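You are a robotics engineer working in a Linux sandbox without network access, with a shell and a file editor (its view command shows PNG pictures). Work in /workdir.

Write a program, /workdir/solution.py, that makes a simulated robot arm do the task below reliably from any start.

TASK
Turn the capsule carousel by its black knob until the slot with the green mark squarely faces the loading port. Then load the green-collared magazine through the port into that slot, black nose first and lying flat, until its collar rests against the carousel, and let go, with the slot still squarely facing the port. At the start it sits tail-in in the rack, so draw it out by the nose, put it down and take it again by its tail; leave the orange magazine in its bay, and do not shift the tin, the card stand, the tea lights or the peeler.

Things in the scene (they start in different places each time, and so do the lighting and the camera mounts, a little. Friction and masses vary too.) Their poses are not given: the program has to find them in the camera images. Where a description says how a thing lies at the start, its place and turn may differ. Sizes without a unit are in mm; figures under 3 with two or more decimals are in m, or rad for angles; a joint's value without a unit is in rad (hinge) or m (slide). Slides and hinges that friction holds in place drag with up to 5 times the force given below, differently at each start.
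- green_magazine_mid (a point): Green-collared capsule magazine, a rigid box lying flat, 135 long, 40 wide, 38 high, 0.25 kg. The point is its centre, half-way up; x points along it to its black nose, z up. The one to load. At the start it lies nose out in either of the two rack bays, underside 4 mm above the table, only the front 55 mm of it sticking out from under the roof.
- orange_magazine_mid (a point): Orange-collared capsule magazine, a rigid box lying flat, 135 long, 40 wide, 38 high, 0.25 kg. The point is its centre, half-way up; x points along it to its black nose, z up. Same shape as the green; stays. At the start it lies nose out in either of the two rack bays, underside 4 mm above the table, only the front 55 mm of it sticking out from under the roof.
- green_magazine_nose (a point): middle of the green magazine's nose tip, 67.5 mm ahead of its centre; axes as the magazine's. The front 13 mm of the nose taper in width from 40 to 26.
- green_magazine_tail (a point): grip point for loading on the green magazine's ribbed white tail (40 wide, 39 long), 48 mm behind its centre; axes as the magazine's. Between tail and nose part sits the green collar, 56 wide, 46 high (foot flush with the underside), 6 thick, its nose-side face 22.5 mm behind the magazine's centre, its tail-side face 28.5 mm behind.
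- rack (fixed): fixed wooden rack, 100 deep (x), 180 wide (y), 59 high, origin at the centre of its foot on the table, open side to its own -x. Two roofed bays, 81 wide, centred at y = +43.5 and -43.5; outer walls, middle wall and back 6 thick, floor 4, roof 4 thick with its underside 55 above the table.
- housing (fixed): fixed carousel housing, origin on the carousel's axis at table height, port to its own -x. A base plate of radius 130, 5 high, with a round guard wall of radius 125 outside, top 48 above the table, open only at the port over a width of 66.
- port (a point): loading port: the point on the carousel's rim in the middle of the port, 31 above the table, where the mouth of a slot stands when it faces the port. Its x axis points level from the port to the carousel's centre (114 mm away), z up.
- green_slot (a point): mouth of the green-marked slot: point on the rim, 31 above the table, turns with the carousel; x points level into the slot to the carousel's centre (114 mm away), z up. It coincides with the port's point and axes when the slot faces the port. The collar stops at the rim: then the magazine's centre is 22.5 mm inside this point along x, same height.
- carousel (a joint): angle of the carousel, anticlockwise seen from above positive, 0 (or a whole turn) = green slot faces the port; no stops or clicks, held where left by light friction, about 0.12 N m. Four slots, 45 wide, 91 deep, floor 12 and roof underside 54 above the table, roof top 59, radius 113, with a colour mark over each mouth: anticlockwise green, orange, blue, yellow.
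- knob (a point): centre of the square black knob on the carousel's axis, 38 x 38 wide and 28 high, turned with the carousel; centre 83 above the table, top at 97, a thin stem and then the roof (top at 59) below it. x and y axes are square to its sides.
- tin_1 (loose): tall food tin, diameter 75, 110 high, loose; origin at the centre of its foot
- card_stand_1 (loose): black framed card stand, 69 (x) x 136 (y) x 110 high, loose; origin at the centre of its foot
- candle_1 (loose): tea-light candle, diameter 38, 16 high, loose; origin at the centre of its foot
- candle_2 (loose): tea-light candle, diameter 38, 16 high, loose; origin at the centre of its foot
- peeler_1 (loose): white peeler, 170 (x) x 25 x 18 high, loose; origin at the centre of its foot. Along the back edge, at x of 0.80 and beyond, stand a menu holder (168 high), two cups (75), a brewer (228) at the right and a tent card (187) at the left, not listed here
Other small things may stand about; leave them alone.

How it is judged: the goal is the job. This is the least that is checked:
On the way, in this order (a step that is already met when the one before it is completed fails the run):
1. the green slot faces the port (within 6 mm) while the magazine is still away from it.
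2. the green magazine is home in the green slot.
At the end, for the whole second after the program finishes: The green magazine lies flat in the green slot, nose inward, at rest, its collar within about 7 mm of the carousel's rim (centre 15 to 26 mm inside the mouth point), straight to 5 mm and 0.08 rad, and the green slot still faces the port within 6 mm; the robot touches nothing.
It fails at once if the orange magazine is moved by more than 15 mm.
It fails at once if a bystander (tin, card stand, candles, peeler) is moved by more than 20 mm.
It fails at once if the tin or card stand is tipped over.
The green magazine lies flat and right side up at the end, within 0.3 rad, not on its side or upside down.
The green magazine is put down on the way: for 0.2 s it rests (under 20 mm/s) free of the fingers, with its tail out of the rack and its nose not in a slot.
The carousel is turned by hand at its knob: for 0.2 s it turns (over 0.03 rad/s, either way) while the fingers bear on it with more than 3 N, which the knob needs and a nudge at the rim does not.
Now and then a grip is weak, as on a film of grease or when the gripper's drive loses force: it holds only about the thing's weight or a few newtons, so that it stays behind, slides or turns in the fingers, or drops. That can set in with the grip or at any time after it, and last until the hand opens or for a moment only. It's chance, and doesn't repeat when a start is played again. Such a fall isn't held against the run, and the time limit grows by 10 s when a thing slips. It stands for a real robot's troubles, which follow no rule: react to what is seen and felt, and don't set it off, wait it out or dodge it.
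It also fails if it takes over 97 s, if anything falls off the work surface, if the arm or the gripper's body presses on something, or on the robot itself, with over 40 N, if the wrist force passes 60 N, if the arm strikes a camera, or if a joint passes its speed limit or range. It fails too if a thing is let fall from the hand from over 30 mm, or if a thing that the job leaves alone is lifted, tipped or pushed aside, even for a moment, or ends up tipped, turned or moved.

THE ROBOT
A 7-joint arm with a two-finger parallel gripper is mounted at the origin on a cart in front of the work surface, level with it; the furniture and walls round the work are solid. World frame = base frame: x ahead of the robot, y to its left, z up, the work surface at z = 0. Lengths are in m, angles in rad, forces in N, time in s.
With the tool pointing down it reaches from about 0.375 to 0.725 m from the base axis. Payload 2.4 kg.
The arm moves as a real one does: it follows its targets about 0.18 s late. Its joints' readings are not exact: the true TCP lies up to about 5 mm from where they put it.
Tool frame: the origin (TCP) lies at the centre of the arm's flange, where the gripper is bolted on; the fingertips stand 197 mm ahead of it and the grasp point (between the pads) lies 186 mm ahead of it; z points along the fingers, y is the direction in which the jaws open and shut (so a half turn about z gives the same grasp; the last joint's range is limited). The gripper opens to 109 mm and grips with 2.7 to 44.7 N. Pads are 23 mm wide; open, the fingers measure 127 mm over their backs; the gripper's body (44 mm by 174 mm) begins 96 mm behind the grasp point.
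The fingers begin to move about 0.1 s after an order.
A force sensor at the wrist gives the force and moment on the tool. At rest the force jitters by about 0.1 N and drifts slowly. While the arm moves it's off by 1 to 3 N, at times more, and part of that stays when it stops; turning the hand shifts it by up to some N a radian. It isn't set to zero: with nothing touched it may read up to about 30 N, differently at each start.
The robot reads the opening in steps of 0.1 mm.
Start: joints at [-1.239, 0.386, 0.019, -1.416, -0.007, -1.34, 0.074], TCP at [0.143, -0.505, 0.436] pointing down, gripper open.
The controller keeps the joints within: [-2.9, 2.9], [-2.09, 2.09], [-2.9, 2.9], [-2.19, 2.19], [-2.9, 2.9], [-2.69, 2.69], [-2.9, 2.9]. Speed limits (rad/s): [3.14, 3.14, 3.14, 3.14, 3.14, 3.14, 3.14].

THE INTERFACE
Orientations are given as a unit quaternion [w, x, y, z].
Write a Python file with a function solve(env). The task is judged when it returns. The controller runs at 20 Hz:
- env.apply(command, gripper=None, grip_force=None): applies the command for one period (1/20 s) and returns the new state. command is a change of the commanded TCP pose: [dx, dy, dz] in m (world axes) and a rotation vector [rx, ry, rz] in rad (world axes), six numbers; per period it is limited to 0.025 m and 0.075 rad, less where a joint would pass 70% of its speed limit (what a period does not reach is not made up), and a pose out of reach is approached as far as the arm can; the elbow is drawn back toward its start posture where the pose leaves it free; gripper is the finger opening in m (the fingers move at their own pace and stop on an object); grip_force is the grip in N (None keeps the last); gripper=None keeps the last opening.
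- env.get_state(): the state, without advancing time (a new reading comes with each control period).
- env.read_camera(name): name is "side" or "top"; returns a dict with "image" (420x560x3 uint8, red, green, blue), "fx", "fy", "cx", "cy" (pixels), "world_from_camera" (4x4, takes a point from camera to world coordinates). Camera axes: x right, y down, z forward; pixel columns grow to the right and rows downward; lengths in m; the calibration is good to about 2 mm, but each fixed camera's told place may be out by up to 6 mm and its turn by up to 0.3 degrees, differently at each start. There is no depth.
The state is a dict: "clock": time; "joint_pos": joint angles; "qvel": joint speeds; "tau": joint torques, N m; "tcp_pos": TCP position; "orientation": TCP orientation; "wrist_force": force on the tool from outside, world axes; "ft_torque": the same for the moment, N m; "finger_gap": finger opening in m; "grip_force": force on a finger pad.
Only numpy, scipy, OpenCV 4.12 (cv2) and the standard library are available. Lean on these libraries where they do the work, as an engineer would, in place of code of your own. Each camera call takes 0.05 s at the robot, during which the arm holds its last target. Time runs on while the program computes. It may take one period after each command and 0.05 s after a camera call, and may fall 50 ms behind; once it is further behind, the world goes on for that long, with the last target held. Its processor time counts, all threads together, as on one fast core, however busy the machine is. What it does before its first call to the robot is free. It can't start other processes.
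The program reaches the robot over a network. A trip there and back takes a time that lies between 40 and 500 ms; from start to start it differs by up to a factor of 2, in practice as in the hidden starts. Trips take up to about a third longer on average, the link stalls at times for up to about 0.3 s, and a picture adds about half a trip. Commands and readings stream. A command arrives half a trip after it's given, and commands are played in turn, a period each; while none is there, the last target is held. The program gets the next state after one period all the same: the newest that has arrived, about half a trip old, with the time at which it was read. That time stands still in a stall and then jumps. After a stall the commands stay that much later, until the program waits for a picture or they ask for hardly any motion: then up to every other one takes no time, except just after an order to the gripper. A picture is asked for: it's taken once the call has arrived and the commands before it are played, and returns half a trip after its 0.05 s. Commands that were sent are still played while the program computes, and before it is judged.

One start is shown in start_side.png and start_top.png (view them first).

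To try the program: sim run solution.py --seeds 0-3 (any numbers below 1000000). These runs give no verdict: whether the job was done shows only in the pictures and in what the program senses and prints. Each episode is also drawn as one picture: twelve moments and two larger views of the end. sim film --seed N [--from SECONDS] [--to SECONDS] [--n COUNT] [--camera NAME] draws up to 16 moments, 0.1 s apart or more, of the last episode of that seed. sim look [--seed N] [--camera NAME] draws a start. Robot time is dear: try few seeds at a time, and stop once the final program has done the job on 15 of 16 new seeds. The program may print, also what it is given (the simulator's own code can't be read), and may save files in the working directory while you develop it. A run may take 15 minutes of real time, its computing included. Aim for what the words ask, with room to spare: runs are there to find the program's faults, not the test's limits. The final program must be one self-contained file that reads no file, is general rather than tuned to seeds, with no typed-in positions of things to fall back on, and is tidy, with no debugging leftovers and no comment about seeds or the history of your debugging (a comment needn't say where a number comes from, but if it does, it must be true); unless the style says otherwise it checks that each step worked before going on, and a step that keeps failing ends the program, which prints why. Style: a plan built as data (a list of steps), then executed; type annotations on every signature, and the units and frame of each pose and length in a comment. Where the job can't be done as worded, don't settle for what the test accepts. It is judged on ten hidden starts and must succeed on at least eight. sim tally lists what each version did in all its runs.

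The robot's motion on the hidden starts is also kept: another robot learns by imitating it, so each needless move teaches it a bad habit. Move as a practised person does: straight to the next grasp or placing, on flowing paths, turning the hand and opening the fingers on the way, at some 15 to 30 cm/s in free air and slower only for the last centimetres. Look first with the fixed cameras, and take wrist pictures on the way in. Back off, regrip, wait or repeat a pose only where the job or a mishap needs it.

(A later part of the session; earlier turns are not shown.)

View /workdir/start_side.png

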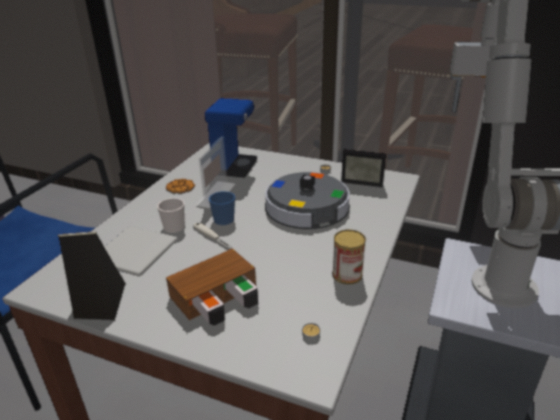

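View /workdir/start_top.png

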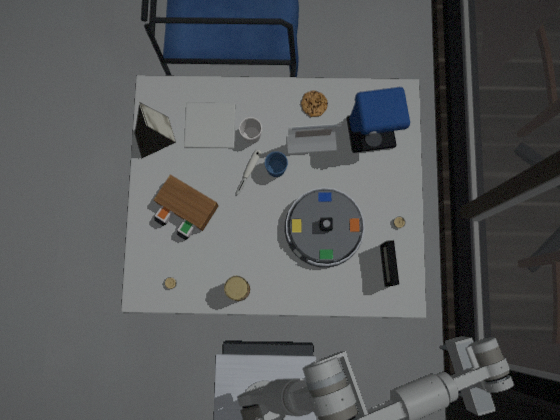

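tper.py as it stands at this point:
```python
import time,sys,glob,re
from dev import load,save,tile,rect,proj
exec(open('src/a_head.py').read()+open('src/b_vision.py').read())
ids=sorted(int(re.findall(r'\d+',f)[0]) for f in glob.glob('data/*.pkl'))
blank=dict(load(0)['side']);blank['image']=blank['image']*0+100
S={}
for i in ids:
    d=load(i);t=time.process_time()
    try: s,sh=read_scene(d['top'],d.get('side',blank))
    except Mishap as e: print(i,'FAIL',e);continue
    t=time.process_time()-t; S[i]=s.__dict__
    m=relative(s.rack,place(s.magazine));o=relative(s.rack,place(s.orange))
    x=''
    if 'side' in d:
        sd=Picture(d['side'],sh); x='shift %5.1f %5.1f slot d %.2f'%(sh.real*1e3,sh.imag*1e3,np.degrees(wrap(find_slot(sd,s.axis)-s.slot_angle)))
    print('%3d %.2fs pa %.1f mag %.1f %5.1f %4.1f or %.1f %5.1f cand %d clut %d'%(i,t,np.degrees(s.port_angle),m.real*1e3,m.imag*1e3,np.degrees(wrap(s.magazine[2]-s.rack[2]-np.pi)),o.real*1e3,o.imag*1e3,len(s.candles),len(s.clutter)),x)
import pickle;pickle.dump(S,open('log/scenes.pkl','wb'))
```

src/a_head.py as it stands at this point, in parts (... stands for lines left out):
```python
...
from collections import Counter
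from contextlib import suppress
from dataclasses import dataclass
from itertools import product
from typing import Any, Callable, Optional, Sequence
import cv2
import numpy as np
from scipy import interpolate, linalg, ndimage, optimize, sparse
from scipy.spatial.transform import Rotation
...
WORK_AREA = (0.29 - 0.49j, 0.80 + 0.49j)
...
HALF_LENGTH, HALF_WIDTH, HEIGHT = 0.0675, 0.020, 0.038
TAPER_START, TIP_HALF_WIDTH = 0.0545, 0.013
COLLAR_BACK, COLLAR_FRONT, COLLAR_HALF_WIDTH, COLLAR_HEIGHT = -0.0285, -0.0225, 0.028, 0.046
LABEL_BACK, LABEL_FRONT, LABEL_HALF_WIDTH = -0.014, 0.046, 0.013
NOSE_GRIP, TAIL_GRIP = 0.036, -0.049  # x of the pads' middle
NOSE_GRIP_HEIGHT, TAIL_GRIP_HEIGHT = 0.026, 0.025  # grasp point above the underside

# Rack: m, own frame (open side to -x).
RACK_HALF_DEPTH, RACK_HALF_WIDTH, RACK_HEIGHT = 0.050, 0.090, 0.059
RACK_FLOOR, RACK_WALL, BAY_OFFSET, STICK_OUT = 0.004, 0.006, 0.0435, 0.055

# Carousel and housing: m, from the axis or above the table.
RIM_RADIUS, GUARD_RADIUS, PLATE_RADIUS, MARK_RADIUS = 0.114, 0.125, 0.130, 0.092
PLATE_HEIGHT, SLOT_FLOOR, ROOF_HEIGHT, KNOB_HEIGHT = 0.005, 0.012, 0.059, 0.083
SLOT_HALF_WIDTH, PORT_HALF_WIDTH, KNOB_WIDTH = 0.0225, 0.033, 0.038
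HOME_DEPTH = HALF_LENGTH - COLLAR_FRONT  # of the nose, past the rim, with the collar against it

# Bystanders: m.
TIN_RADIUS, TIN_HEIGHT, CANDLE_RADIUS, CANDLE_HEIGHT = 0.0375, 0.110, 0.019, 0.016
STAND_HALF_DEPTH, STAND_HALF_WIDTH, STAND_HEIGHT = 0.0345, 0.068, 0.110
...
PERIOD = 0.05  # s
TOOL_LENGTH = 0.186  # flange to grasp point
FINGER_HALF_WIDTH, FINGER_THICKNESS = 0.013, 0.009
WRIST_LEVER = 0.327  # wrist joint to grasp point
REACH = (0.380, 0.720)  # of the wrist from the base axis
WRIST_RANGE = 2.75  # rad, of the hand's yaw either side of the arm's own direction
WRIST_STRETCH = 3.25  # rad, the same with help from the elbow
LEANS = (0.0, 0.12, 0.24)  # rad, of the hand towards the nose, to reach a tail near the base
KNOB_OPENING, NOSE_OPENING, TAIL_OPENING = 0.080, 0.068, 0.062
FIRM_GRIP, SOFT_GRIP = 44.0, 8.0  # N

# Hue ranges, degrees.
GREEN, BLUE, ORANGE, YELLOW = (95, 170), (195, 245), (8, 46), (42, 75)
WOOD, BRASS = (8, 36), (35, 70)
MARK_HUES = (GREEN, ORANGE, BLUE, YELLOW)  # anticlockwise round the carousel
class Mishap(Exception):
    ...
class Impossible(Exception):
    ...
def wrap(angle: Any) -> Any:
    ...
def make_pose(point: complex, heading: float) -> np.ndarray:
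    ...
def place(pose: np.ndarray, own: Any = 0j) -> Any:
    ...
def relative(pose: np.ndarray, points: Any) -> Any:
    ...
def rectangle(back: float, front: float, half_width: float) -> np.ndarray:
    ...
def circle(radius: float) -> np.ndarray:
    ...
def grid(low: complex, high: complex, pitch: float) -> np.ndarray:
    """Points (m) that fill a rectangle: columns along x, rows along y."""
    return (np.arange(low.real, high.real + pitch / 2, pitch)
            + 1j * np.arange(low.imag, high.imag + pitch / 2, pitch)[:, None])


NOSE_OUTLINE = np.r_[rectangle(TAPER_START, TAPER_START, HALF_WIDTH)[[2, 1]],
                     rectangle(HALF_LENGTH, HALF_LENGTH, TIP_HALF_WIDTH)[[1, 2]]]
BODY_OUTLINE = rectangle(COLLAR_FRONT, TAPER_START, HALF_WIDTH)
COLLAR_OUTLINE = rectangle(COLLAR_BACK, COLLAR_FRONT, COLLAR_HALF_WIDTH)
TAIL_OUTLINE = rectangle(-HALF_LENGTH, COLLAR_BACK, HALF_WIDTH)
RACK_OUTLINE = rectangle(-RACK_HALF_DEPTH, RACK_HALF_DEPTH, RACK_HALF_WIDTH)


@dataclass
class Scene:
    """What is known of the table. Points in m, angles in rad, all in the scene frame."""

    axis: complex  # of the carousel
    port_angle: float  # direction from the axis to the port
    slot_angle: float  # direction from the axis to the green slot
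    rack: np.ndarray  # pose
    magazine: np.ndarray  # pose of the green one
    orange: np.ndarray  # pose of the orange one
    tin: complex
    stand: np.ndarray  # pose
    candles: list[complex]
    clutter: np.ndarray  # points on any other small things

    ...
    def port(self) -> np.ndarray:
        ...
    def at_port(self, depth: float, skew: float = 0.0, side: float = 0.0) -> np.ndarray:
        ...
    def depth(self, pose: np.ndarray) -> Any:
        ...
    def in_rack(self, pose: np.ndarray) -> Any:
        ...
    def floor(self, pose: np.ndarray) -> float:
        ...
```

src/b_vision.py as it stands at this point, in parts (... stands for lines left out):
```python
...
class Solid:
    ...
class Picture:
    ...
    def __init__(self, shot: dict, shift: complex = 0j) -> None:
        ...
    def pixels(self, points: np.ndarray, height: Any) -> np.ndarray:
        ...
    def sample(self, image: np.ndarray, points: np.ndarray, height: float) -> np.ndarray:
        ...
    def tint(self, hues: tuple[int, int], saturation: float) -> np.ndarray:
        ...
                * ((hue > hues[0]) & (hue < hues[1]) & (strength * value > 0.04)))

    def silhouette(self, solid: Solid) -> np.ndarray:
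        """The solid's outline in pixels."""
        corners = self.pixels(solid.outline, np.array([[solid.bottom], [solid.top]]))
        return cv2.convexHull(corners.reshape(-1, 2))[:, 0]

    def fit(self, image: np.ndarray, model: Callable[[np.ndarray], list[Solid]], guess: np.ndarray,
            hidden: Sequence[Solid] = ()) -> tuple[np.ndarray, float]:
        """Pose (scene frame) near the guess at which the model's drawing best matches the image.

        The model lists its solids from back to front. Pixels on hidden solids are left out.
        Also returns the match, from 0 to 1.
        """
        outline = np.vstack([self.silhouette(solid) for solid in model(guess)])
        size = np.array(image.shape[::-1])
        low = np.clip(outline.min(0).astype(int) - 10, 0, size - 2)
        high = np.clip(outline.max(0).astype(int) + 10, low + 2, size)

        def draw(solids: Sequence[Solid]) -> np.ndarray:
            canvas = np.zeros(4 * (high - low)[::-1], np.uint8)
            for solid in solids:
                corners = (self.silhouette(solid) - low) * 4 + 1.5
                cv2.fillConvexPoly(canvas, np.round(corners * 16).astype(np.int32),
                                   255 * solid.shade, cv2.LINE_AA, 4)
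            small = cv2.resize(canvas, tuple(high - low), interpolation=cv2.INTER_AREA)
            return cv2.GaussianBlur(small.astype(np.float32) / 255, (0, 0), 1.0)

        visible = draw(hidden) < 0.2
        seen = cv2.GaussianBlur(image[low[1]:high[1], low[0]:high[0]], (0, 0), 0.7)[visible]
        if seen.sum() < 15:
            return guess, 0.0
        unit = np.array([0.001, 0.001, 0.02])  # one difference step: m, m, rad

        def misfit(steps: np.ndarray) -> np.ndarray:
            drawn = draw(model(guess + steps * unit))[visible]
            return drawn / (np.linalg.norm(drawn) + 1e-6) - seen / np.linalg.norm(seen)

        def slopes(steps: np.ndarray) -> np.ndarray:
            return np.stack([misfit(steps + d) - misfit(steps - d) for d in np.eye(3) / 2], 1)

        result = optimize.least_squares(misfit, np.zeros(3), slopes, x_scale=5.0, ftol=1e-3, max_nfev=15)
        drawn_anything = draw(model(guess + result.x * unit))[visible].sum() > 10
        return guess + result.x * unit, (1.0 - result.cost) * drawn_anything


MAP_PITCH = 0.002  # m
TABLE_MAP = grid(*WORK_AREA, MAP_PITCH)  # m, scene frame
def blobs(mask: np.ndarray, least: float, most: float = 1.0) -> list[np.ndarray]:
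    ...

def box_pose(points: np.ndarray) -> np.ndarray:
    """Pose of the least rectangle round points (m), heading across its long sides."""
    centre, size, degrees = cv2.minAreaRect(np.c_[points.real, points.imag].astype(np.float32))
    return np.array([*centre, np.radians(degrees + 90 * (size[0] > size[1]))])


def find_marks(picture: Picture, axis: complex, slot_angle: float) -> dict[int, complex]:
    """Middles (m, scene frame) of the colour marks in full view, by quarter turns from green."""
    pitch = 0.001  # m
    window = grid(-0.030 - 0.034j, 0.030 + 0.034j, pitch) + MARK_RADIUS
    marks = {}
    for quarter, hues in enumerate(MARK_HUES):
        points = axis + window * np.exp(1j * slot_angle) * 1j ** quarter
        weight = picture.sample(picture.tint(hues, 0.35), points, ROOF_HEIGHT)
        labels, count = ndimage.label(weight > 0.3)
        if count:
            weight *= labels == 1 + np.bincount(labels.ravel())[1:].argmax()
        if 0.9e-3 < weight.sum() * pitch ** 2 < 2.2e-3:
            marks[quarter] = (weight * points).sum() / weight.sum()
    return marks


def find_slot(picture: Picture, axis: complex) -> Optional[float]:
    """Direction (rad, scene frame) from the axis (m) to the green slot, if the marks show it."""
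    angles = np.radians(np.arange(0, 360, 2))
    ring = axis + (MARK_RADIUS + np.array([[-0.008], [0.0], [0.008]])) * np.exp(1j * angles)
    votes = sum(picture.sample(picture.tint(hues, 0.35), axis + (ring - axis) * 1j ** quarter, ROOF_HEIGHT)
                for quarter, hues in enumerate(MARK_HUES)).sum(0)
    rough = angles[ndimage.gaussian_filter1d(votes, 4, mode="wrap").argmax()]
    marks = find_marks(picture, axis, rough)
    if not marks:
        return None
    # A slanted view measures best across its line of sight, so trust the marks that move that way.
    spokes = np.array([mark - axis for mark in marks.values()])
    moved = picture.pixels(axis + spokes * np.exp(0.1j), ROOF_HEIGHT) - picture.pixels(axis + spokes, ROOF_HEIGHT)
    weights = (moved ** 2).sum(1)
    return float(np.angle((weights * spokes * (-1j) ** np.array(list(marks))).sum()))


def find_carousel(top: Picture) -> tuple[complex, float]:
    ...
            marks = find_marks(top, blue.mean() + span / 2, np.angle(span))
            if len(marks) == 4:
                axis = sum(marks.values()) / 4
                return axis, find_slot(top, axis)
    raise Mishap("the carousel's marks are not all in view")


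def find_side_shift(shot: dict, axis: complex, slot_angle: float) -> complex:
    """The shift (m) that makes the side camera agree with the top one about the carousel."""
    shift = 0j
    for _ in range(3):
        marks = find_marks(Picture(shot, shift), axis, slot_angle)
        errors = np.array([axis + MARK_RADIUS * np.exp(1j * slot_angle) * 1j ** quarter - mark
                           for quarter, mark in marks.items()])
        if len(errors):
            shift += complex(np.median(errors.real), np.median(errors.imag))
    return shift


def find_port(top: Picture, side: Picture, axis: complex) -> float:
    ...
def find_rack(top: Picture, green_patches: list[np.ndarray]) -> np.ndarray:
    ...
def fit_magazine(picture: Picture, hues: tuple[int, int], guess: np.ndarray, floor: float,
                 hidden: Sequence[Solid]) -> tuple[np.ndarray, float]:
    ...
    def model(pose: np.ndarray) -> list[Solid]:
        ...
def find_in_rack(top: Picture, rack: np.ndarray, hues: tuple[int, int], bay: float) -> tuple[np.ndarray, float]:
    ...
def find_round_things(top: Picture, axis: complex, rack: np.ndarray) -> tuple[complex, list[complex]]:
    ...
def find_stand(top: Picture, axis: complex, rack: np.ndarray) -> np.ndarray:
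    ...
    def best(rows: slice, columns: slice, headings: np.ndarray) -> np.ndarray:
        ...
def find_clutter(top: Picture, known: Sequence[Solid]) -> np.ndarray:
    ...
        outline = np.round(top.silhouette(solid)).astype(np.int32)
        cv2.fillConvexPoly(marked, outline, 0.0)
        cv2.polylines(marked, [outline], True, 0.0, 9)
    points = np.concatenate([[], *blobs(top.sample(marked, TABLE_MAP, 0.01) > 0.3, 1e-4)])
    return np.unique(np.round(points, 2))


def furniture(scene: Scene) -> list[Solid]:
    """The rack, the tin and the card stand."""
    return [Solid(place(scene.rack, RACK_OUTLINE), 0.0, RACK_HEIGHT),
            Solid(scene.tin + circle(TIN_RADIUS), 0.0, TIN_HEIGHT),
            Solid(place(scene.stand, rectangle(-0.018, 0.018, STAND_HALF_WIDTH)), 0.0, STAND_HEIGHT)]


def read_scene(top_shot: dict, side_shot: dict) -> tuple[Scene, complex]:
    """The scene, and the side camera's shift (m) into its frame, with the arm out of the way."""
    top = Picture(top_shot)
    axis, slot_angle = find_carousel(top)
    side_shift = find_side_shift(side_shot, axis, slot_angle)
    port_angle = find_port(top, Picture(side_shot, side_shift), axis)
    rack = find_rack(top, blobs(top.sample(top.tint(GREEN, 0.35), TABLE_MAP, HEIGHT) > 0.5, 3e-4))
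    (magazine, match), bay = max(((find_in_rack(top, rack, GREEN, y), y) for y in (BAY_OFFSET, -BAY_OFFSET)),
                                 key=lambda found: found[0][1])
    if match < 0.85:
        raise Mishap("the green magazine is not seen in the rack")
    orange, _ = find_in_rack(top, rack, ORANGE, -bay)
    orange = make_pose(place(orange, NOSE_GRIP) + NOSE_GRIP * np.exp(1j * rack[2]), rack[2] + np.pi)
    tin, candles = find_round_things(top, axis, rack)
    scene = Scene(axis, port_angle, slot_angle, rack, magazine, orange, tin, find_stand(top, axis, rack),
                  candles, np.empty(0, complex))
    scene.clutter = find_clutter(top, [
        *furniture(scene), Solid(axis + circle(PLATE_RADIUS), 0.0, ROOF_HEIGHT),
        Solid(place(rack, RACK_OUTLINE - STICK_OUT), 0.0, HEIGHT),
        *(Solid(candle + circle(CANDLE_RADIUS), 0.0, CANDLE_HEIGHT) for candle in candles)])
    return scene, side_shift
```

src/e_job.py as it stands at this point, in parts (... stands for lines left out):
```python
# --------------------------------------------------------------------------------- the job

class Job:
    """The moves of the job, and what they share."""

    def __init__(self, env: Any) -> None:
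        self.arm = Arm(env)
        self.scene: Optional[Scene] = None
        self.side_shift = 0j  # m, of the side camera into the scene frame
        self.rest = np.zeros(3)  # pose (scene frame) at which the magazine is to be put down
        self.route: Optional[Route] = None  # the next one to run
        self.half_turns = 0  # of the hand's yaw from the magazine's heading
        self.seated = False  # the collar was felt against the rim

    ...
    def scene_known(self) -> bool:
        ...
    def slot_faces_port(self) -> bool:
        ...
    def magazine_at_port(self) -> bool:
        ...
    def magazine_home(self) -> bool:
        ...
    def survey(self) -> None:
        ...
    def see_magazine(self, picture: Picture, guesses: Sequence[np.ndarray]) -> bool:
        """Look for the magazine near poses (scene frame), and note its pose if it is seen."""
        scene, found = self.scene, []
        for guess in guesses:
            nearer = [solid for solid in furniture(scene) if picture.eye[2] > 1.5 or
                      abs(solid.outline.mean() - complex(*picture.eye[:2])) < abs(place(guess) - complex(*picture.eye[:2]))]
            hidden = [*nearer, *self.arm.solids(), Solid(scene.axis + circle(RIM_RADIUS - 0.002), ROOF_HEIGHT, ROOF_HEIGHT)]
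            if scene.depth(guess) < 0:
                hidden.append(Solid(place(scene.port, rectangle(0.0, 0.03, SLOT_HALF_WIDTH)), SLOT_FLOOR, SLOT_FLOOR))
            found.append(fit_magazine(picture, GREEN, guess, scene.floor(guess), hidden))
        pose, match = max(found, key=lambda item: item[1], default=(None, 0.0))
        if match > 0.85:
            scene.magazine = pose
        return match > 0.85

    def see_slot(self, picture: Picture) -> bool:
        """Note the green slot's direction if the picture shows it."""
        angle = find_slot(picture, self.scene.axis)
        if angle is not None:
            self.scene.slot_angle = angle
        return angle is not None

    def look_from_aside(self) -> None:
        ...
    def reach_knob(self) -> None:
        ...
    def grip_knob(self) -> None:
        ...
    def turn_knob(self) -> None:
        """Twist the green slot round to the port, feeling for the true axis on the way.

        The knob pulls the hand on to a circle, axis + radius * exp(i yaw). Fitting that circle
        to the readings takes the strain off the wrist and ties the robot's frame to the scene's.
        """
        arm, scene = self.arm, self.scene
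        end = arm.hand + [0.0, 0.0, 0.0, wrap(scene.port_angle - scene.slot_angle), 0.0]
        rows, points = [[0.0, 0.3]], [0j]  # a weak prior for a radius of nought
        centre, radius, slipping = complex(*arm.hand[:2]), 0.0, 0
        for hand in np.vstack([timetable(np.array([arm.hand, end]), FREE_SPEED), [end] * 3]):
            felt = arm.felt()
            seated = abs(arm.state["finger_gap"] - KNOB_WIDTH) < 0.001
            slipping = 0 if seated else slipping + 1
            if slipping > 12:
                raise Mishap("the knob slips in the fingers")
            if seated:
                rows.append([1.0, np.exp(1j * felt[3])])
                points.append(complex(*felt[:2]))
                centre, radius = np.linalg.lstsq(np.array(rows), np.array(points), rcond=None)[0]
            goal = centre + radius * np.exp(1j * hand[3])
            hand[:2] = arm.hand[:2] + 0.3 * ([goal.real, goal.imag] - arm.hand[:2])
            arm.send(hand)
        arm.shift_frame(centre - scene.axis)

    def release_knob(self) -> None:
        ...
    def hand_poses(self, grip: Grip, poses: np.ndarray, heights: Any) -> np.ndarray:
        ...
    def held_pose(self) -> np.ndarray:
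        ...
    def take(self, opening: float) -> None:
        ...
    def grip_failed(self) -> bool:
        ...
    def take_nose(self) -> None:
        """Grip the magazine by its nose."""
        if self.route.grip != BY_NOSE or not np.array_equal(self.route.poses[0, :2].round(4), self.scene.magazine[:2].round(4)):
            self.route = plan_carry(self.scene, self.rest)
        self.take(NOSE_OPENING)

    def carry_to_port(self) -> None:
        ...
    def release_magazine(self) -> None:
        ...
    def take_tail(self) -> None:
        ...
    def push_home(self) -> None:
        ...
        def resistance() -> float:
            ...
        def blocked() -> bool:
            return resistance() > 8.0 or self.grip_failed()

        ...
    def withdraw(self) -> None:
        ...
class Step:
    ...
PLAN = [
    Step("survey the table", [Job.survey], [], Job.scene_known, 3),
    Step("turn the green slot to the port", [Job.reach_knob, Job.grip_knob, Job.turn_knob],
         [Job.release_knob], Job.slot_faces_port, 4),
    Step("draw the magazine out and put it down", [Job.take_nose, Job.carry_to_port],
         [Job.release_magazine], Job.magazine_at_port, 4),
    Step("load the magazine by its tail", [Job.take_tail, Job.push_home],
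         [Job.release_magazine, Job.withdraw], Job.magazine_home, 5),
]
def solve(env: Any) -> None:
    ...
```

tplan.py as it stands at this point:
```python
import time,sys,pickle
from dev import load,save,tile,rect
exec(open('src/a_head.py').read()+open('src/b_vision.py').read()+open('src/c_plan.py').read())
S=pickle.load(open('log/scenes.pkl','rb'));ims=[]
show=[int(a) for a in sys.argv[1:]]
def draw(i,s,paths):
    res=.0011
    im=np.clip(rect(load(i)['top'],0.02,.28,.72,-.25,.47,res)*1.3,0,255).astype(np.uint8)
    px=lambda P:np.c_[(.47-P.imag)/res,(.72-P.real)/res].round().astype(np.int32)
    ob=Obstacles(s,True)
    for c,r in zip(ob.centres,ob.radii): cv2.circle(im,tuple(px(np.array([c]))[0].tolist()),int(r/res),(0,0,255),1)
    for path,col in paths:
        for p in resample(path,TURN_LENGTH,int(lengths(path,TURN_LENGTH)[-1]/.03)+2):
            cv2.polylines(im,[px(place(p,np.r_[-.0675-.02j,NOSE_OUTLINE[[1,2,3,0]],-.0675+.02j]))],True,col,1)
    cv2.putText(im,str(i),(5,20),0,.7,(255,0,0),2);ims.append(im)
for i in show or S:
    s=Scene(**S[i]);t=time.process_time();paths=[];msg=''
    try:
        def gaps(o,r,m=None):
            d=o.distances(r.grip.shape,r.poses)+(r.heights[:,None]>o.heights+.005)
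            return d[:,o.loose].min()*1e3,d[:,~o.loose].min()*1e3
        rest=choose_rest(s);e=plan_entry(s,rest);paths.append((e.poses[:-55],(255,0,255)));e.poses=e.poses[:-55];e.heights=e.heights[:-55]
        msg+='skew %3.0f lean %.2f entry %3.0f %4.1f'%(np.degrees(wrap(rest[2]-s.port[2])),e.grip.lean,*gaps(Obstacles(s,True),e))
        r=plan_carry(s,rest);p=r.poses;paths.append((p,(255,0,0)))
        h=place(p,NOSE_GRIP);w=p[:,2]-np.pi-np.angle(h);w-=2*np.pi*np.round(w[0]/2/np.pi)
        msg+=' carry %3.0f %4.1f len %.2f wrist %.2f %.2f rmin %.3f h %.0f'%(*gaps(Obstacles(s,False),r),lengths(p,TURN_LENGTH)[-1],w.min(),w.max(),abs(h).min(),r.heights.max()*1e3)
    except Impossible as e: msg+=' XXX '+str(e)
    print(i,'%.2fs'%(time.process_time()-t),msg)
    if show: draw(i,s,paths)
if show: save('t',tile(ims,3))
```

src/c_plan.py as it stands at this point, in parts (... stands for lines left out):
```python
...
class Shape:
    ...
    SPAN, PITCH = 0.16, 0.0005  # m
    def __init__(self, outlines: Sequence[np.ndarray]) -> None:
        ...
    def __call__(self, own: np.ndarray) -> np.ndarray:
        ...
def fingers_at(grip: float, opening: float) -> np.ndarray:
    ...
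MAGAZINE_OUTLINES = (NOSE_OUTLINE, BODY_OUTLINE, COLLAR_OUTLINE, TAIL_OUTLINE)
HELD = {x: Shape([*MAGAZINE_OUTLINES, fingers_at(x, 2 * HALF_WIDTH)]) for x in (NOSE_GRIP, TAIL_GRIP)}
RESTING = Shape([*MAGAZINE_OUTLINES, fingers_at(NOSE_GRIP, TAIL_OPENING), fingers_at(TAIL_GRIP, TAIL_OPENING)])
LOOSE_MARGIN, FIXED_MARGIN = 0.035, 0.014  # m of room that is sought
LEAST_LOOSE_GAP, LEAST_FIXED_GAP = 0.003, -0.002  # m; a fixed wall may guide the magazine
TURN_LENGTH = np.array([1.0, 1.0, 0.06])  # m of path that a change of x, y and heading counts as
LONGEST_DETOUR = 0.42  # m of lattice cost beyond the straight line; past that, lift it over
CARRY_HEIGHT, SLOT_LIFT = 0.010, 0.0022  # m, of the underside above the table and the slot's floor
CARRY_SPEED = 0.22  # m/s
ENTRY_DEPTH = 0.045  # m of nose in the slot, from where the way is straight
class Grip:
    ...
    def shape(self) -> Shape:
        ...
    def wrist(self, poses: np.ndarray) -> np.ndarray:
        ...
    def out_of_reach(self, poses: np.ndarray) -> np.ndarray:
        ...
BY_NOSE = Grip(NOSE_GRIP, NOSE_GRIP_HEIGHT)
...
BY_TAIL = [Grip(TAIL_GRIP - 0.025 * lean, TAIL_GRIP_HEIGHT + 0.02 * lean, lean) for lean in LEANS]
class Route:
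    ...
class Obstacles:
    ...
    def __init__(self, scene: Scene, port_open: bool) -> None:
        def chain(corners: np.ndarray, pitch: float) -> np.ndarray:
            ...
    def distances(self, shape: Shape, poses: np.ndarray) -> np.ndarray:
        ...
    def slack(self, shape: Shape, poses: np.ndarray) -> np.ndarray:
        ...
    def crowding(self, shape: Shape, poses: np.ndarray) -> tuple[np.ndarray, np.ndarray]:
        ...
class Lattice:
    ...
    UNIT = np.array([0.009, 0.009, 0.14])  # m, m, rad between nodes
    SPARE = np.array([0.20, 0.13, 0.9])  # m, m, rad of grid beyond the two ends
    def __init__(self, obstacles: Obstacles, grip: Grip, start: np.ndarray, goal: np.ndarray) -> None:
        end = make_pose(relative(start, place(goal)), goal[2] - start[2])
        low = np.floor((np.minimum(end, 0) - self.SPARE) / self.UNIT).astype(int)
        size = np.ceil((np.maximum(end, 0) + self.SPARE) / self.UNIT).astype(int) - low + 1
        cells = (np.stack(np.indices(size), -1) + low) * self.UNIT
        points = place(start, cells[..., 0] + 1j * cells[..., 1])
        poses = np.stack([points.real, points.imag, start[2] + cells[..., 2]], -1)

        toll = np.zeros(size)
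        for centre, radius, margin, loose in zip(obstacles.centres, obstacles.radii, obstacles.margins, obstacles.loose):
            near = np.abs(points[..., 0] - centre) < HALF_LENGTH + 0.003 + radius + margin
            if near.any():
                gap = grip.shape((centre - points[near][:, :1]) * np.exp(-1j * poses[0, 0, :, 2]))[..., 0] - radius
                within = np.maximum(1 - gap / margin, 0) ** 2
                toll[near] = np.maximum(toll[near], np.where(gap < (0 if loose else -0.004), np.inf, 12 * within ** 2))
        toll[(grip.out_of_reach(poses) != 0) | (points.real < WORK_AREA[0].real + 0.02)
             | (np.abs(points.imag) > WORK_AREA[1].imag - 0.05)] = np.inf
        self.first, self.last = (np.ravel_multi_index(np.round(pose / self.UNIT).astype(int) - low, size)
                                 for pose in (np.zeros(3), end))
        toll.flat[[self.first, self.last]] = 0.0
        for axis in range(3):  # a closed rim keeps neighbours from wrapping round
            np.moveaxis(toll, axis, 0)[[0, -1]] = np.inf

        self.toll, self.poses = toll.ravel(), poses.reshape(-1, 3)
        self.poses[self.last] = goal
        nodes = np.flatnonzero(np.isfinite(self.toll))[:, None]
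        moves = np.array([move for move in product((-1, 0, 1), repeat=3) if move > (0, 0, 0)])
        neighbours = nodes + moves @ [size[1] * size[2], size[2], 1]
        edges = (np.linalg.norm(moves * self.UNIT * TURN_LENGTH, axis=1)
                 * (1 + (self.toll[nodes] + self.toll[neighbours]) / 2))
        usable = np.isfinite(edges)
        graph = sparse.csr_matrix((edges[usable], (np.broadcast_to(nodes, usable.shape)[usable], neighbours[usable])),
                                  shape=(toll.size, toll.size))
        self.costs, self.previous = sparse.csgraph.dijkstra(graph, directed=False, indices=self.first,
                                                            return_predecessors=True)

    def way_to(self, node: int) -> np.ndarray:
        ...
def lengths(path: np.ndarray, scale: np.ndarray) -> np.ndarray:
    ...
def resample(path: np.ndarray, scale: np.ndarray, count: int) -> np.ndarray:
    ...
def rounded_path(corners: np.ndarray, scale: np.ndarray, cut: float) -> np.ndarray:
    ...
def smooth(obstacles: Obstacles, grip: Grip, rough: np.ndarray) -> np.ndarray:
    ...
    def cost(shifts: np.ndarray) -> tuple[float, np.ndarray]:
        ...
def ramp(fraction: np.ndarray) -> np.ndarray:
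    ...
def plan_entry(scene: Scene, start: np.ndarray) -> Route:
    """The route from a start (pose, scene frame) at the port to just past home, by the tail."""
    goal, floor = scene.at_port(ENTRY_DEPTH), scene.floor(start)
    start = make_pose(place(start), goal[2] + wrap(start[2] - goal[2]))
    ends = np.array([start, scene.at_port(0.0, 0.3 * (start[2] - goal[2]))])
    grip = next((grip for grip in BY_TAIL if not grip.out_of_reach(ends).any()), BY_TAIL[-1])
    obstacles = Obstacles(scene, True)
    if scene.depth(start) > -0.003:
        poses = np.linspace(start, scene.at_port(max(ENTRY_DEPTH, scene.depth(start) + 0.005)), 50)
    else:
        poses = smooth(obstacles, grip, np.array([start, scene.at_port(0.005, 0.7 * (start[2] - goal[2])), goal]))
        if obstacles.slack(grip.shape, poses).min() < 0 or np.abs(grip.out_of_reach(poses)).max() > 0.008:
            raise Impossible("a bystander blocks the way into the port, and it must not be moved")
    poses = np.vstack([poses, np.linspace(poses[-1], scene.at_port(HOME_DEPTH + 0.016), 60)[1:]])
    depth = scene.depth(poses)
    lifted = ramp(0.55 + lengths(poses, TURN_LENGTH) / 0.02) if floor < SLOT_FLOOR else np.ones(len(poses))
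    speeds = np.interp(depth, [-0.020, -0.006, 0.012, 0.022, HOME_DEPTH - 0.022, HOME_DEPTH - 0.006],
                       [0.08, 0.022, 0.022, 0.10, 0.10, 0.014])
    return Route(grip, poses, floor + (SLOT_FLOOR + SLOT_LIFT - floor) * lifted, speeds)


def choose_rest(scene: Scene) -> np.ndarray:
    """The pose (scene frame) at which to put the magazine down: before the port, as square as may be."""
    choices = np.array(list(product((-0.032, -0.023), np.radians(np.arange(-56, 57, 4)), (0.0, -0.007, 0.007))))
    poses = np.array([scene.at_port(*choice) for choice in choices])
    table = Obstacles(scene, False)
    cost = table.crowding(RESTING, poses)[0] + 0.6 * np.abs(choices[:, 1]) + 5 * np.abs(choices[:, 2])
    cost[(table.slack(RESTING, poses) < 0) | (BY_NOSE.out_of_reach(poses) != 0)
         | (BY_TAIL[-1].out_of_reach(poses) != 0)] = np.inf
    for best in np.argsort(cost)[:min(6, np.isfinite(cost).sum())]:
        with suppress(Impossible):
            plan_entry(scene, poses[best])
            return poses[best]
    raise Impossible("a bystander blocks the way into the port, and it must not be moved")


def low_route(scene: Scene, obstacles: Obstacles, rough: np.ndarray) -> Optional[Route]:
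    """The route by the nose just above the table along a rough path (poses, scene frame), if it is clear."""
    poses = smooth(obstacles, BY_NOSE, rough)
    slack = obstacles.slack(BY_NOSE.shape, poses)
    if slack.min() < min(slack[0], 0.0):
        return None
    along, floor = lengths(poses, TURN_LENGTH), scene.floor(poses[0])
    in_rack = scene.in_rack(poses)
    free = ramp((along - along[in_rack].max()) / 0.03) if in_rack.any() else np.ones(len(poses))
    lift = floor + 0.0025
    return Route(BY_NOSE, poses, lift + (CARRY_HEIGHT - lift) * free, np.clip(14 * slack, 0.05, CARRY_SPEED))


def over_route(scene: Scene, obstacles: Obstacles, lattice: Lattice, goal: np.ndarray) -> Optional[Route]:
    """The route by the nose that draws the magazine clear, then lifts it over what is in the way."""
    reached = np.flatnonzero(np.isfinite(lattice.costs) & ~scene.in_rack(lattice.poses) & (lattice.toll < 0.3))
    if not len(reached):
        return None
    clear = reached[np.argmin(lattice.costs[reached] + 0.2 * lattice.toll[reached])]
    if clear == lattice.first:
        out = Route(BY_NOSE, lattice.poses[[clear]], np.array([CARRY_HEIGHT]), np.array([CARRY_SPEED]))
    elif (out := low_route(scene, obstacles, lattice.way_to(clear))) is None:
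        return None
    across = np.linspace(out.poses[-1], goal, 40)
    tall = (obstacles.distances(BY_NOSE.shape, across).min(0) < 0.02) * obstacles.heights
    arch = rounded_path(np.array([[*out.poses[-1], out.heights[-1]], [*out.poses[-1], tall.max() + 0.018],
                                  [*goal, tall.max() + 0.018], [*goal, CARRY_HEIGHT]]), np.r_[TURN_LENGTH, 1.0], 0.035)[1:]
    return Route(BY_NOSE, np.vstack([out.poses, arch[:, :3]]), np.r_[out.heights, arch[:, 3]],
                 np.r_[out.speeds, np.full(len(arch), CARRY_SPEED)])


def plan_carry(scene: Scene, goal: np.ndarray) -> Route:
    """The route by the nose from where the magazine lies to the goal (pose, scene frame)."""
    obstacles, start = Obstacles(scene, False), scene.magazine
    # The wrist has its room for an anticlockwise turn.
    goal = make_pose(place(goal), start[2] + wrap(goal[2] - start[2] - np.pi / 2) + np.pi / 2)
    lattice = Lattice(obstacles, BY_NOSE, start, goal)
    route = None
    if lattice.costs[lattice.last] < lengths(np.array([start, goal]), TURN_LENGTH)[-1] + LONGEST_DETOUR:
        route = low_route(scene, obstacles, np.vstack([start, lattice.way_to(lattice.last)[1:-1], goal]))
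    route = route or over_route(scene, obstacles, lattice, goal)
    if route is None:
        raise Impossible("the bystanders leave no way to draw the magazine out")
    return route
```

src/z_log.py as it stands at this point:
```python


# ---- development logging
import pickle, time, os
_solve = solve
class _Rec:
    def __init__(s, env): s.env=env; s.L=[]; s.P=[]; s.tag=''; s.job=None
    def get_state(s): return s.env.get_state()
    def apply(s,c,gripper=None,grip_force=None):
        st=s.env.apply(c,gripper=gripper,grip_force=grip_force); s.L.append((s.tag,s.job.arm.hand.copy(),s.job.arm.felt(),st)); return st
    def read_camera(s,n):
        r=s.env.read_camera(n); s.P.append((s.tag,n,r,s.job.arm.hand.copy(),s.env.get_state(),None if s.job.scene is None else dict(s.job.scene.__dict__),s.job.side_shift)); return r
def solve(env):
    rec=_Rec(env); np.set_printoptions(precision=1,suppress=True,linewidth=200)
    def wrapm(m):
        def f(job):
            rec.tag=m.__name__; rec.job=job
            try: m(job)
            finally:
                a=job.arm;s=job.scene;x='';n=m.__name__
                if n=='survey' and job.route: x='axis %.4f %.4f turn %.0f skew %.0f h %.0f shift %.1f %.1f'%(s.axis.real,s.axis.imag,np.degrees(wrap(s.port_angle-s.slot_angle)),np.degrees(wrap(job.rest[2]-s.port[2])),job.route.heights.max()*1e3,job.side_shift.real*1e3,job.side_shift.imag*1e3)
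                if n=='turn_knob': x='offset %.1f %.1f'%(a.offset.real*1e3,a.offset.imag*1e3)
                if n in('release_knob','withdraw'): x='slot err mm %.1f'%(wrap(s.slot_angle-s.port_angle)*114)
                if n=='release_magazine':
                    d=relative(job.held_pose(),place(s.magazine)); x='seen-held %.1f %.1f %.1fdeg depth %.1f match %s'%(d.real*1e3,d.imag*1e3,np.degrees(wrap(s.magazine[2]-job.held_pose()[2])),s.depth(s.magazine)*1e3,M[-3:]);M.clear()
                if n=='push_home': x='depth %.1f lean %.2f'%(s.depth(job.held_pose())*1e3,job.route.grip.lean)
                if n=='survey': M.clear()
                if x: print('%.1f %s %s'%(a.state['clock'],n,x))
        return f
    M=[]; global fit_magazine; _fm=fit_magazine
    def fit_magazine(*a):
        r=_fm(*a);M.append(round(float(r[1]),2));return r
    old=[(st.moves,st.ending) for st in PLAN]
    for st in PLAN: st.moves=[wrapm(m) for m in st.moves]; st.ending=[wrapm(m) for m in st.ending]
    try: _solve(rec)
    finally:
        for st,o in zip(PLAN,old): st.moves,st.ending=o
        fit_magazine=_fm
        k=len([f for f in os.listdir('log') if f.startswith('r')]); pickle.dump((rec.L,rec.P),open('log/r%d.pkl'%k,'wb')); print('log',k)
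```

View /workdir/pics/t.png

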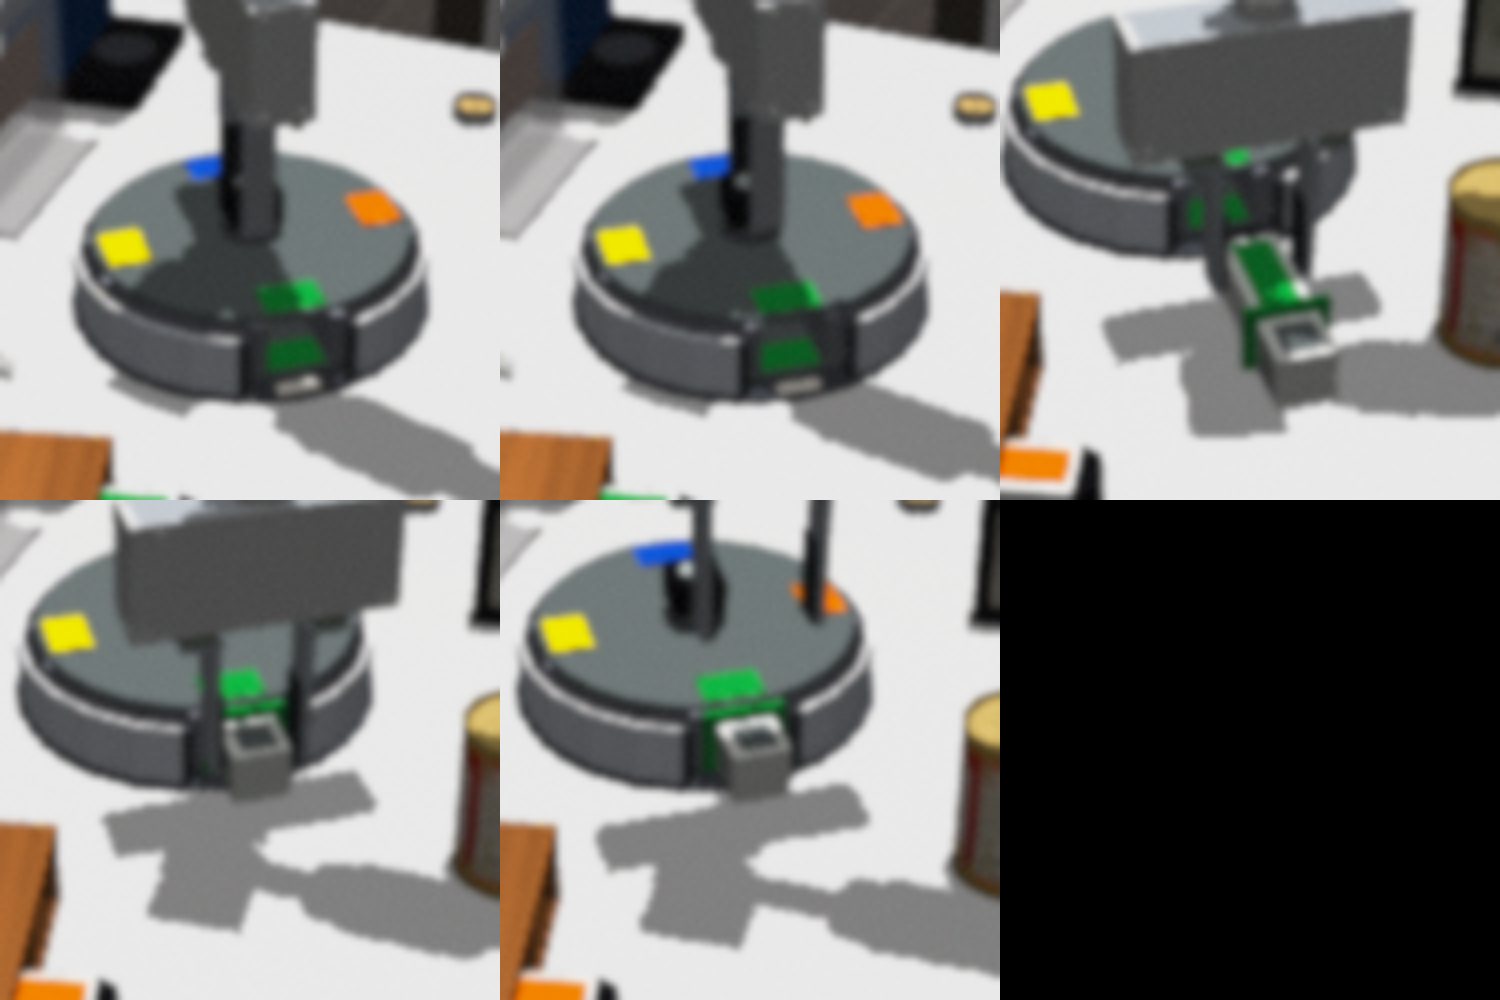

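```bash
cd /workdir; cat > ed.py <<'E'
def edit(f,*pairs):
    s=open(f).read()
    for a,b in zip(pairs[::2],pairs[1::2]):
        assert s.count(a)==1,(f,a,s.count(a)); s=s.replace(a,b)
    open(f,'w').write(s)
def between(f,a,b,new):
    s=open(f).read(); i=s.index(a); j=s.index(b,i) if b else len(s); open(f,'w').write(s[:i]+new+s[j:])
E
python3 - <<'E'
from ed import *
edit('src/a_head.py','LEANS = (0.0, 0.12, 0.24)  # rad, of the hand towards the nose, to reach a tail near the base\n','',
'PLATE_HEIGHT, SLOT_FLOOR, ROOF_HEIGHT, KNOB_HEIGHT = 0.005, 0.012, 0.059, 0.083','PLATE_HEIGHT, SLOT_FLOOR, ROOF_HEIGHT, KNOB_HEIGHT, KNOB_TOP = 0.005, 0.012, 0.059, 0.083, 0.097')
edit('src/b_vision.py',
'''    def fit(self''','''    def behind(self, points: np.ndarray, height: float, solids: Sequence[Solid]) -> bool:
        """Whether a solid covers any of the points (m, scene frame) at a height (m)."""
        return any(cv2.pointPolygonTest(self.silhouette(solid), tuple(pixel.tolist()), False) >= 0
                   for solid in solids for pixel in self.pixels(points.ravel(), height))

    def fit(self''',
'def find_marks(picture: Picture, axis: complex, slot_angle: float) -> dict[int, complex]:','def find_marks(picture: Picture, axis: complex, slot_angle: float,\n               hidden: Sequence[Solid] = ()) -> dict[int, complex]:',
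'''    marks = {}
''','''    knob = Solid(axis + circle(0.6 * KNOB_WIDTH), ROOF_HEIGHT, KNOB_TOP)
    marks = {}
''',
'''        weight = picture.sample(picture.tint(hues, 0.35), points, ROOF_HEIGHT)
''','''        if picture.behind(points[18:-18:12, 16:-16:9], ROOF_HEIGHT, [knob, *hidden]):
            continue
        weight = picture.sample(picture.tint(hues, 0.35), points, ROOF_HEIGHT)
''',
'points[18:-18:12, 16:-16:9]','points[16:-16:9, 18:-18:12]',
'def find_slot(picture: Picture, axis: complex) ->','def find_slot(picture: Picture, axis: complex, hidden: Sequence[Solid] = ()) ->',
'find_marks(picture, axis, rough)','find_marks(picture, axis, rough, hidden)',
'def find_side_shift(shot: dict, axis: complex, slot_angle: float) -> complex:','def find_side_shift(shot: dict, axis: complex, slot_angle: float, hidden: Sequence[Solid]) -> complex:',
'find_marks(Picture(shot, shift), axis, slot_angle)','find_marks(picture, axis, slot_angle, hidden)',
'''    shift = 0j
    for _ in range(3):
''','''    picture = Picture(shot)
    told = picture.eye.copy()
    for _ in range(3):
''',
'''            shift += complex(np.median(errors.real), np.median(errors.imag))
    return shift''','''            picture.eye[:2] += np.median(errors.real), np.median(errors.imag)
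    return complex(*(picture.eye - told)[:2])''',
'''    side_shift = find_side_shift(side_shot, axis, slot_angle)
    port_angle = find_port(top, Picture(side_shot, side_shift), axis)
''','',
'''    scene = Scene(axis, port_angle, slot_angle, rack, magazine, orange, tin, find_stand(top, axis, rack),
                  candles, np.empty(0, complex))
''','''    scene = Scene(axis, slot_angle, rack, magazine, orange, tin, find_stand(top, axis, rack), candles)
    side_shift = find_side_shift(side_shot, axis, slot_angle, furniture(scene, Picture(side_shot), axis))
    scene.port_angle = find_port(top, Picture(side_shot, side_shift), axis)
''',
'''        *furniture(scene), Solid''','''        *furniture(scene, top, axis), Solid''')
between('src/b_vision.py','def furniture','def read_scene','''def furniture(scene: Scene, picture: Picture, point: complex) -> list[Solid]:
    """Those of the rack, the tin and the card stand that could hide things at a point (m, scene frame)."""
    solids = [Solid(place(scene.rack, RACK_OUTLINE), 0.0, RACK_HEIGHT),
              Solid(scene.tin + circle(TIN_RADIUS), 0.0, TIN_HEIGHT),
              Solid(place(scene.stand, rectangle(-0.018, 0.018, STAND_HALF_WIDTH)), 0.0, STAND_HEIGHT)]
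    foot = complex(*picture.eye[:2])
    overhead = picture.eye[2] > 2 * abs(point - foot)
    return [solid for solid in solids if overhead or abs(solid.outline.mean() - foot) < abs(point - foot)]


''')
edit('src/a_head.py','    port_angle: float  # direction from the axis to the port\n','','    clutter: np.ndarray  # points on any other small things\n','    port_angle: float = 0.0  # direction from the axis to the port\n    clutter: Optional[np.ndarray] = None  # points on any other small things\n')
edit('src/e_job.py','''            nearer = [solid for solid in furniture(scene) if picture.eye[2] > 1.5 or
                      abs(solid.outline.mean() - complex(*picture.eye[:2])) < abs(place(guess) - complex(*picture.eye[:2]))]
            hidden = [*nearer, *self.arm.solids(), Solid''','''            hidden = [*furniture(scene, picture, place(guess)), *self.arm.solids(),
                      Solid''',
'find_slot(picture, self.scene.axis)','find_slot(picture, self.scene.axis, [*furniture(self.scene, picture, self.scene.axis), *self.arm.solids()])',
'self.route.grip != BY_NOSE or','self.route.grip not in BY_NOSE or',
'''        end = arm.hand + [0.0, 0.0, 0.0, wrap(scene.port_angle - scene.slot_angle), 0.0]''','''        turn = wrap(scene.port_angle - scene.slot_angle)
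        end = arm.hand + [0.0, 0.0, 0.0, turn + np.sign(turn) * KNOB_PLAY, 0.0]''',
'class Job:','KNOB_PLAY = 0.017  # rad by which the knob trails the hand under a middling friction\n\n\nclass Job:',
'resistance() > 8.0','resistance() > 6.5')
f='src/c_plan.py'
between(f,'BY_NOSE = ','@dataclass\nclass Route','''# Leaning reaches nearer to the base. The hand then grips higher, to keep its body above the tin,
# and further back on the tail, to keep the fingers off the collar.
BY_NOSE = [Grip(NOSE_GRIP, NOSE_GRIP_HEIGHT + 0.02 * lean, lean) for lean in (0.0, 0.1)]
BY_TAIL = [Grip(TAIL_GRIP - 0.015 * lean, TAIL_GRIP_HEIGHT + 0.02 * lean, lean) for lean in (0.0, 0.11, 0.22, 0.33)]


def least_lean(grips: list[Grip], poses: np.ndarray) -> Grip:
    """The first of the grips that reaches all the poses (scene frame), or else the last."""
    return next((grip for grip in grips if not grip.out_of_reach(poses).any()), grips[-1])


def twist(poses: np.ndarray) -> np.ndarray:
    """The wrist's turn (rad) with the nose at poses (scene frame): nought with the nose to the base."""
    return wrap(poses[..., 2] - np.angle(place(poses, NOSE_GRIP)) - np.pi - 0.8) + 0.8


''')
edit(f,'grip = next((grip for grip in BY_TAIL if not grip.out_of_reach(ends).any()), BY_TAIL[-1])','grip = least_lean(BY_TAIL, ends)',
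'toll[(grip.out_of_reach(poses) != 0) |','toll[(grip.out_of_reach(poses) != 0) | (twist(poses) > WRIST_STRETCH) |',
'''    cost[(table.slack(RESTING, poses) < 0) | (BY_NOSE.out_of_reach(poses) != 0)
''','''    cost += np.maximum(twist(poses) - WRIST_RANGE - 0.2, 0) + 3 * np.abs(BY_TAIL[0].out_of_reach(poses))
    cost[(table.slack(RESTING, poses) < 0) | (twist(poses) > WRIST_STRETCH) | (BY_NOSE[-1].out_of_reach(poses) != 0)
''',
'[0.08, 0.022, 0.022, 0.10, 0.10, 0.014]','[0.08, 0.028, 0.028, 0.12, 0.12, 0.025]')
s=open(f).read(); i=s.index('def low_route'); t=s[i:]
t=t.replace('def low_route(scene: Scene, obstacles: Obstacles,','def low_route(scene: Scene, obstacles: Obstacles, grip: Grip,').replace('def over_route(scene: Scene, obstacles: Obstacles, lattice: Lattice, goal','def over_route(scene: Scene, obstacles: Obstacles, grip: Grip, lattice: Lattice,\n               goal').replace('BY_NOSE','grip').replace('_route(scene, obstacles,','_route(scene, obstacles, grip,').replace('    lattice = Lattice(','    grip = least_lean(BY_NOSE, np.array([start, goal]))\n    lattice = Lattice(')
open(f,'w').write(s[:i]+t)
edit('tper.py',"find_slot(sd,s.axis)","find_slot(sd,s.axis,furniture(s,sd,s.axis))")
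edit('src/z_log.py',"if n=='push_home': x='depth %.1f lean %.2f'%(s.depth(job.held_pose())*1e3,job.route.grip.lean)","""if n=='push_home':
                    Q=[l for l in rec.L if l[0]==n];Q=Q[max([0]+[k for k in range(1,len(Q)) if Q[k][3]['clock']-Q[k-1][3]['clock']>1]):]
                    m=min(Q,key=lambda l:abs(abs(complex(*l[2][:2])-s.axis)-.114-.0675+job.route.grip.x))
                    x='depth %.1f lean %.2f lift %.1f grip %.0f'%(s.depth(job.held_pose())*1e3,job.route.grip.lean,(m[2][2]-Q[0][2][2])*1e3,min(l[3]['grip_force'] for l in Q))
                if n=='carry_to_port': x='grip %.0f'%min(l[3]['grip_force'] for l in rec.L if l[0]==n)""",
"x='offset %.1f %.1f'%(a.offset.real*1e3,a.offset.imag*1e3)","x='offset %.1f %.1f grip %.0f'%(a.offset.real*1e3,a.offset.imag*1e3,min([99]+[l[3]['grip_force'] for l in rec.L if l[0]==n]))")
E
export OMP_NUM_THREADS=1; python3 tper.py | head -16; python3 tplan.py | grep -vE "skew   0 lean 0.00"
```

```text
  0 0.24s pa 123.0 mag -41.0 -42.7  1.6 or -38.1  44.2 cand 2 clut 22 shift  11.4 -18.7 slot d 0.39
  1 0.21s pa 143.1 mag -38.7 -42.7 -0.5 or -41.7  43.6 cand 2 clut 13 shift  -3.0   3.5 slot d -0.36
  2 0.23s pa 155.5 mag -41.1  44.2 -0.7 or -38.5 -43.6 cand 2 clut 22 shift  -3.2  11.3 slot d -0.08
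  3 0.22s pa 125.5 mag -39.8 -44.0  0.1 or -40.0  43.0 cand 2 clut 18 shift   1.2 -16.5 slot d -0.61
  4 0.21s pa 125.4 mag -38.8  44.5 -0.1 or -38.0 -42.8 cand 2 clut 18 shift  -5.5  -8.7 slot d 0.58
  5 0.20s pa 132.9 mag -36.6  44.4  1.5 or -38.4 -42.6 cand 2 clut 18 shift  -2.5  -1.0 slot d 0.26
  6 0.20s pa 135.7 mag -40.7  41.3 -1.5 or -37.8 -41.9 cand 3 clut 17 shift   1.0  -1.7 slot d -0.53
  7 0.21s pa 130.4 mag -39.7  43.1 -0.5 or -40.5 -44.4 cand 2 clut 5 shift   2.6  -1.1 slot d -0.12
  8 0.20s pa 150.0 mag -40.2  43.6  0.5 or -41.2 -41.6 cand 3 clut 15 shift  -2.7  13.4 slot d 0.12
  9 0.19s pa 127.5 mag -37.9 -43.2 -1.0 or -38.0  46.1 cand 2 clut 15 shift   0.9  -9.3 slot d 0.07
 10 0.20s pa 149.2 mag -38.0 -40.9  0.3 or -40.3  43.8 cand 3 clut 17 shift  10.6 -22.8 slot d 0.48
 11 0.19s pa 123.8 mag -39.9 -44.7  0.5 or -39.1  42.9 cand 2 clut 26 shift -21.3   2.0 slot d 0.05
 12 0.20s pa 128.9 mag -40.2 -44.5 -1.9 or -37.7  41.4 cand 2 clut 12 shift  -1.6   1.5 slot d 0.32
 13 0.20s pa 131.6 mag -38.8 -42.6 -1.2 or -37.8  42.3 cand 2 clut 0 shift   9.1   2.5 slot d 0.00
 14 0.21s pa 152.5 mag -39.0 -44.7 -0.2 or -40.3  44.9 cand 2 clut 13 shift  -6.7   4.5 slot d -0.08
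 15 0.21s pa 124.5 mag -36.9 -45.0  1.5 or -36.9  44.3 cand 3 clut 17 shift   3.9  -1.9 slot d 0.10
1 0.11s skew  28 lean 0.22 entry  12  2.2 carry  26 10.4 len 0.39 wrist -0.12 3.05 rmin 0.416 h 10
3 0.02s  XXX a bystander blocks the way into the port, and it must not be moved
15 0.08s skew   8 lean 0.00 entry  67  1.7 carry  28  9.9 len 0.21 wrist -0.20 2.29 rmin 0.468 h 10
102 0.07s skew   8 lean 0.00 entry  11  2.2 carry   8  3.8 len 0.20 wrist -0.31 2.31 rmin 0.479 h 10
103 0.07s skew   0 lean 0.33 entry  38  2.5 carry  34 11.9 len 0.49 wrist -0.84 2.72 rmin 0.370 h 128
112 0.10s skew -12 lean 0.00 entry  26  1.3 carry  34 10.6 len 0.36 wrist -0.51 1.94 rmin 0.506 h 10
113 0.10s skew   0 lean 0.33 entry  28  2.3 carry  27  8.8 len 0.42 wrist -0.76 2.49 rmin 0.373 h 128
116 0.00s  XXX a bystander blocks the way into the port, and it must not be moved
118 0.09s skew   8 lean 0.00 entry  43  1.9 carry  33  9.4 len 0.38 wrist -0.81 2.41 rmin 0.485 h 128
126 0.07s skew   0 lean 0.33 entry  55  2.5 carry  34  6.5 len 0.40 wrist -0.41 2.71 rmin 0.373 h 128
127 0.16s skew  -4 lean 0.11 entry  95  1.9 carry  26  9.9 len 0.72 wrist -0.84 2.91 rmin 0.437 h 10
129 0.09s  XXX a bystander blocks the way into the port, and it must not be moved
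132 0.13s skew   0 lean 0.33 entry  85  2.5 carry  23  8.5 len 0.66 wrist -0.97 2.78 rmin 0.393 h 10
136 0.12s skew -16 lean 0.00 entry   6  1.5 carry  28 10.0 len 0.44 wrist -0.35 2.37 rmin 0.462 h 10
142 0.07s skew   0 lean 0.33 entry  33  2.5 carry  30 12.3 len 0.42 wrist -0.83 2.76 rmin 0.374 h 128
149 0.10s skew  24 lean 0.22 entry   8  0.9 carry  20 11.2 len 0.50 wrist -0.76 3.01 rmin 0.418 h 128
150 0.09s skew  12 lean 0.33 entry  18  2.1 carry  28 11.7 len 0.40 wrist -0.58 2.61 rmin 0.388 h 128
152 0.15s skew   0 lean 0.33 entry  84  2.5 carry  16 11.2 len 0.61 wrist -0.91 2.87 rmin 0.390 h 10
157 0.09s skew  12 lean 0.00 entry  26  2.2 carry  14  5.7 len 0.21 wrist -0.58 2.30 rmin 0.439 h 10
162 0.12s  XXX a bystander blocks the way into the port, and it must not be moved
167 0.13s skew  -8 lean 0.00 entry  26  1.5 carry  27 11.0 len 0.31 wrist 0.01 1.97 rmin 0.491 h 10
168 0.13s skew   8 lean 0.11 entry  27  1.5 carry  25 10.0 len 0.37 wrist -0.21 2.87 rmin 0.456 h 10
171 0.09s  XXX a bystander blocks the way into the port, and it must not be moved
172 0.08s skew -24 lean 0.00 entry  17  1.9 carry  25  9.1 len 0.31 wrist -0.35 1.79 rmin 0.438 h 128
173 0.07s  XXX a bystander blocks the way into the port, and it must not be moved
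183 0.12s skew  -8 lean 0.00 entry  24  1.6 carry  21  6.9 len 0.24 wrist -0.10 2.01 rmin 0.513 h 10
185 0.09s  XXX a bystander blocks the way into the port, and it must not be moved
186 0.08s skew   8 lean 0.00 entry  26  1.5 carry  34 11.0 len 0.41 wrist -0.68 2.83 rmin 0.414 h 128
187 0.13s skew  28 lean 0.11 entry  13  2.2 carry  26  9.2 len 0.50 wrist -0.73 3.31 rmin 0.440 h 10
191 0.12s skew -16 lean 0.00 entry  22  1.5 carry  36 10.7 len 0.26 wrist -0.27 2.10 rmin 0.528 h 10
195 0.17s skew  24 lean 0.22 entry  16  2.0 carry  27  9.6 len 0.53 wrist -0.64 3.29 rmin 0.432 h 10
```

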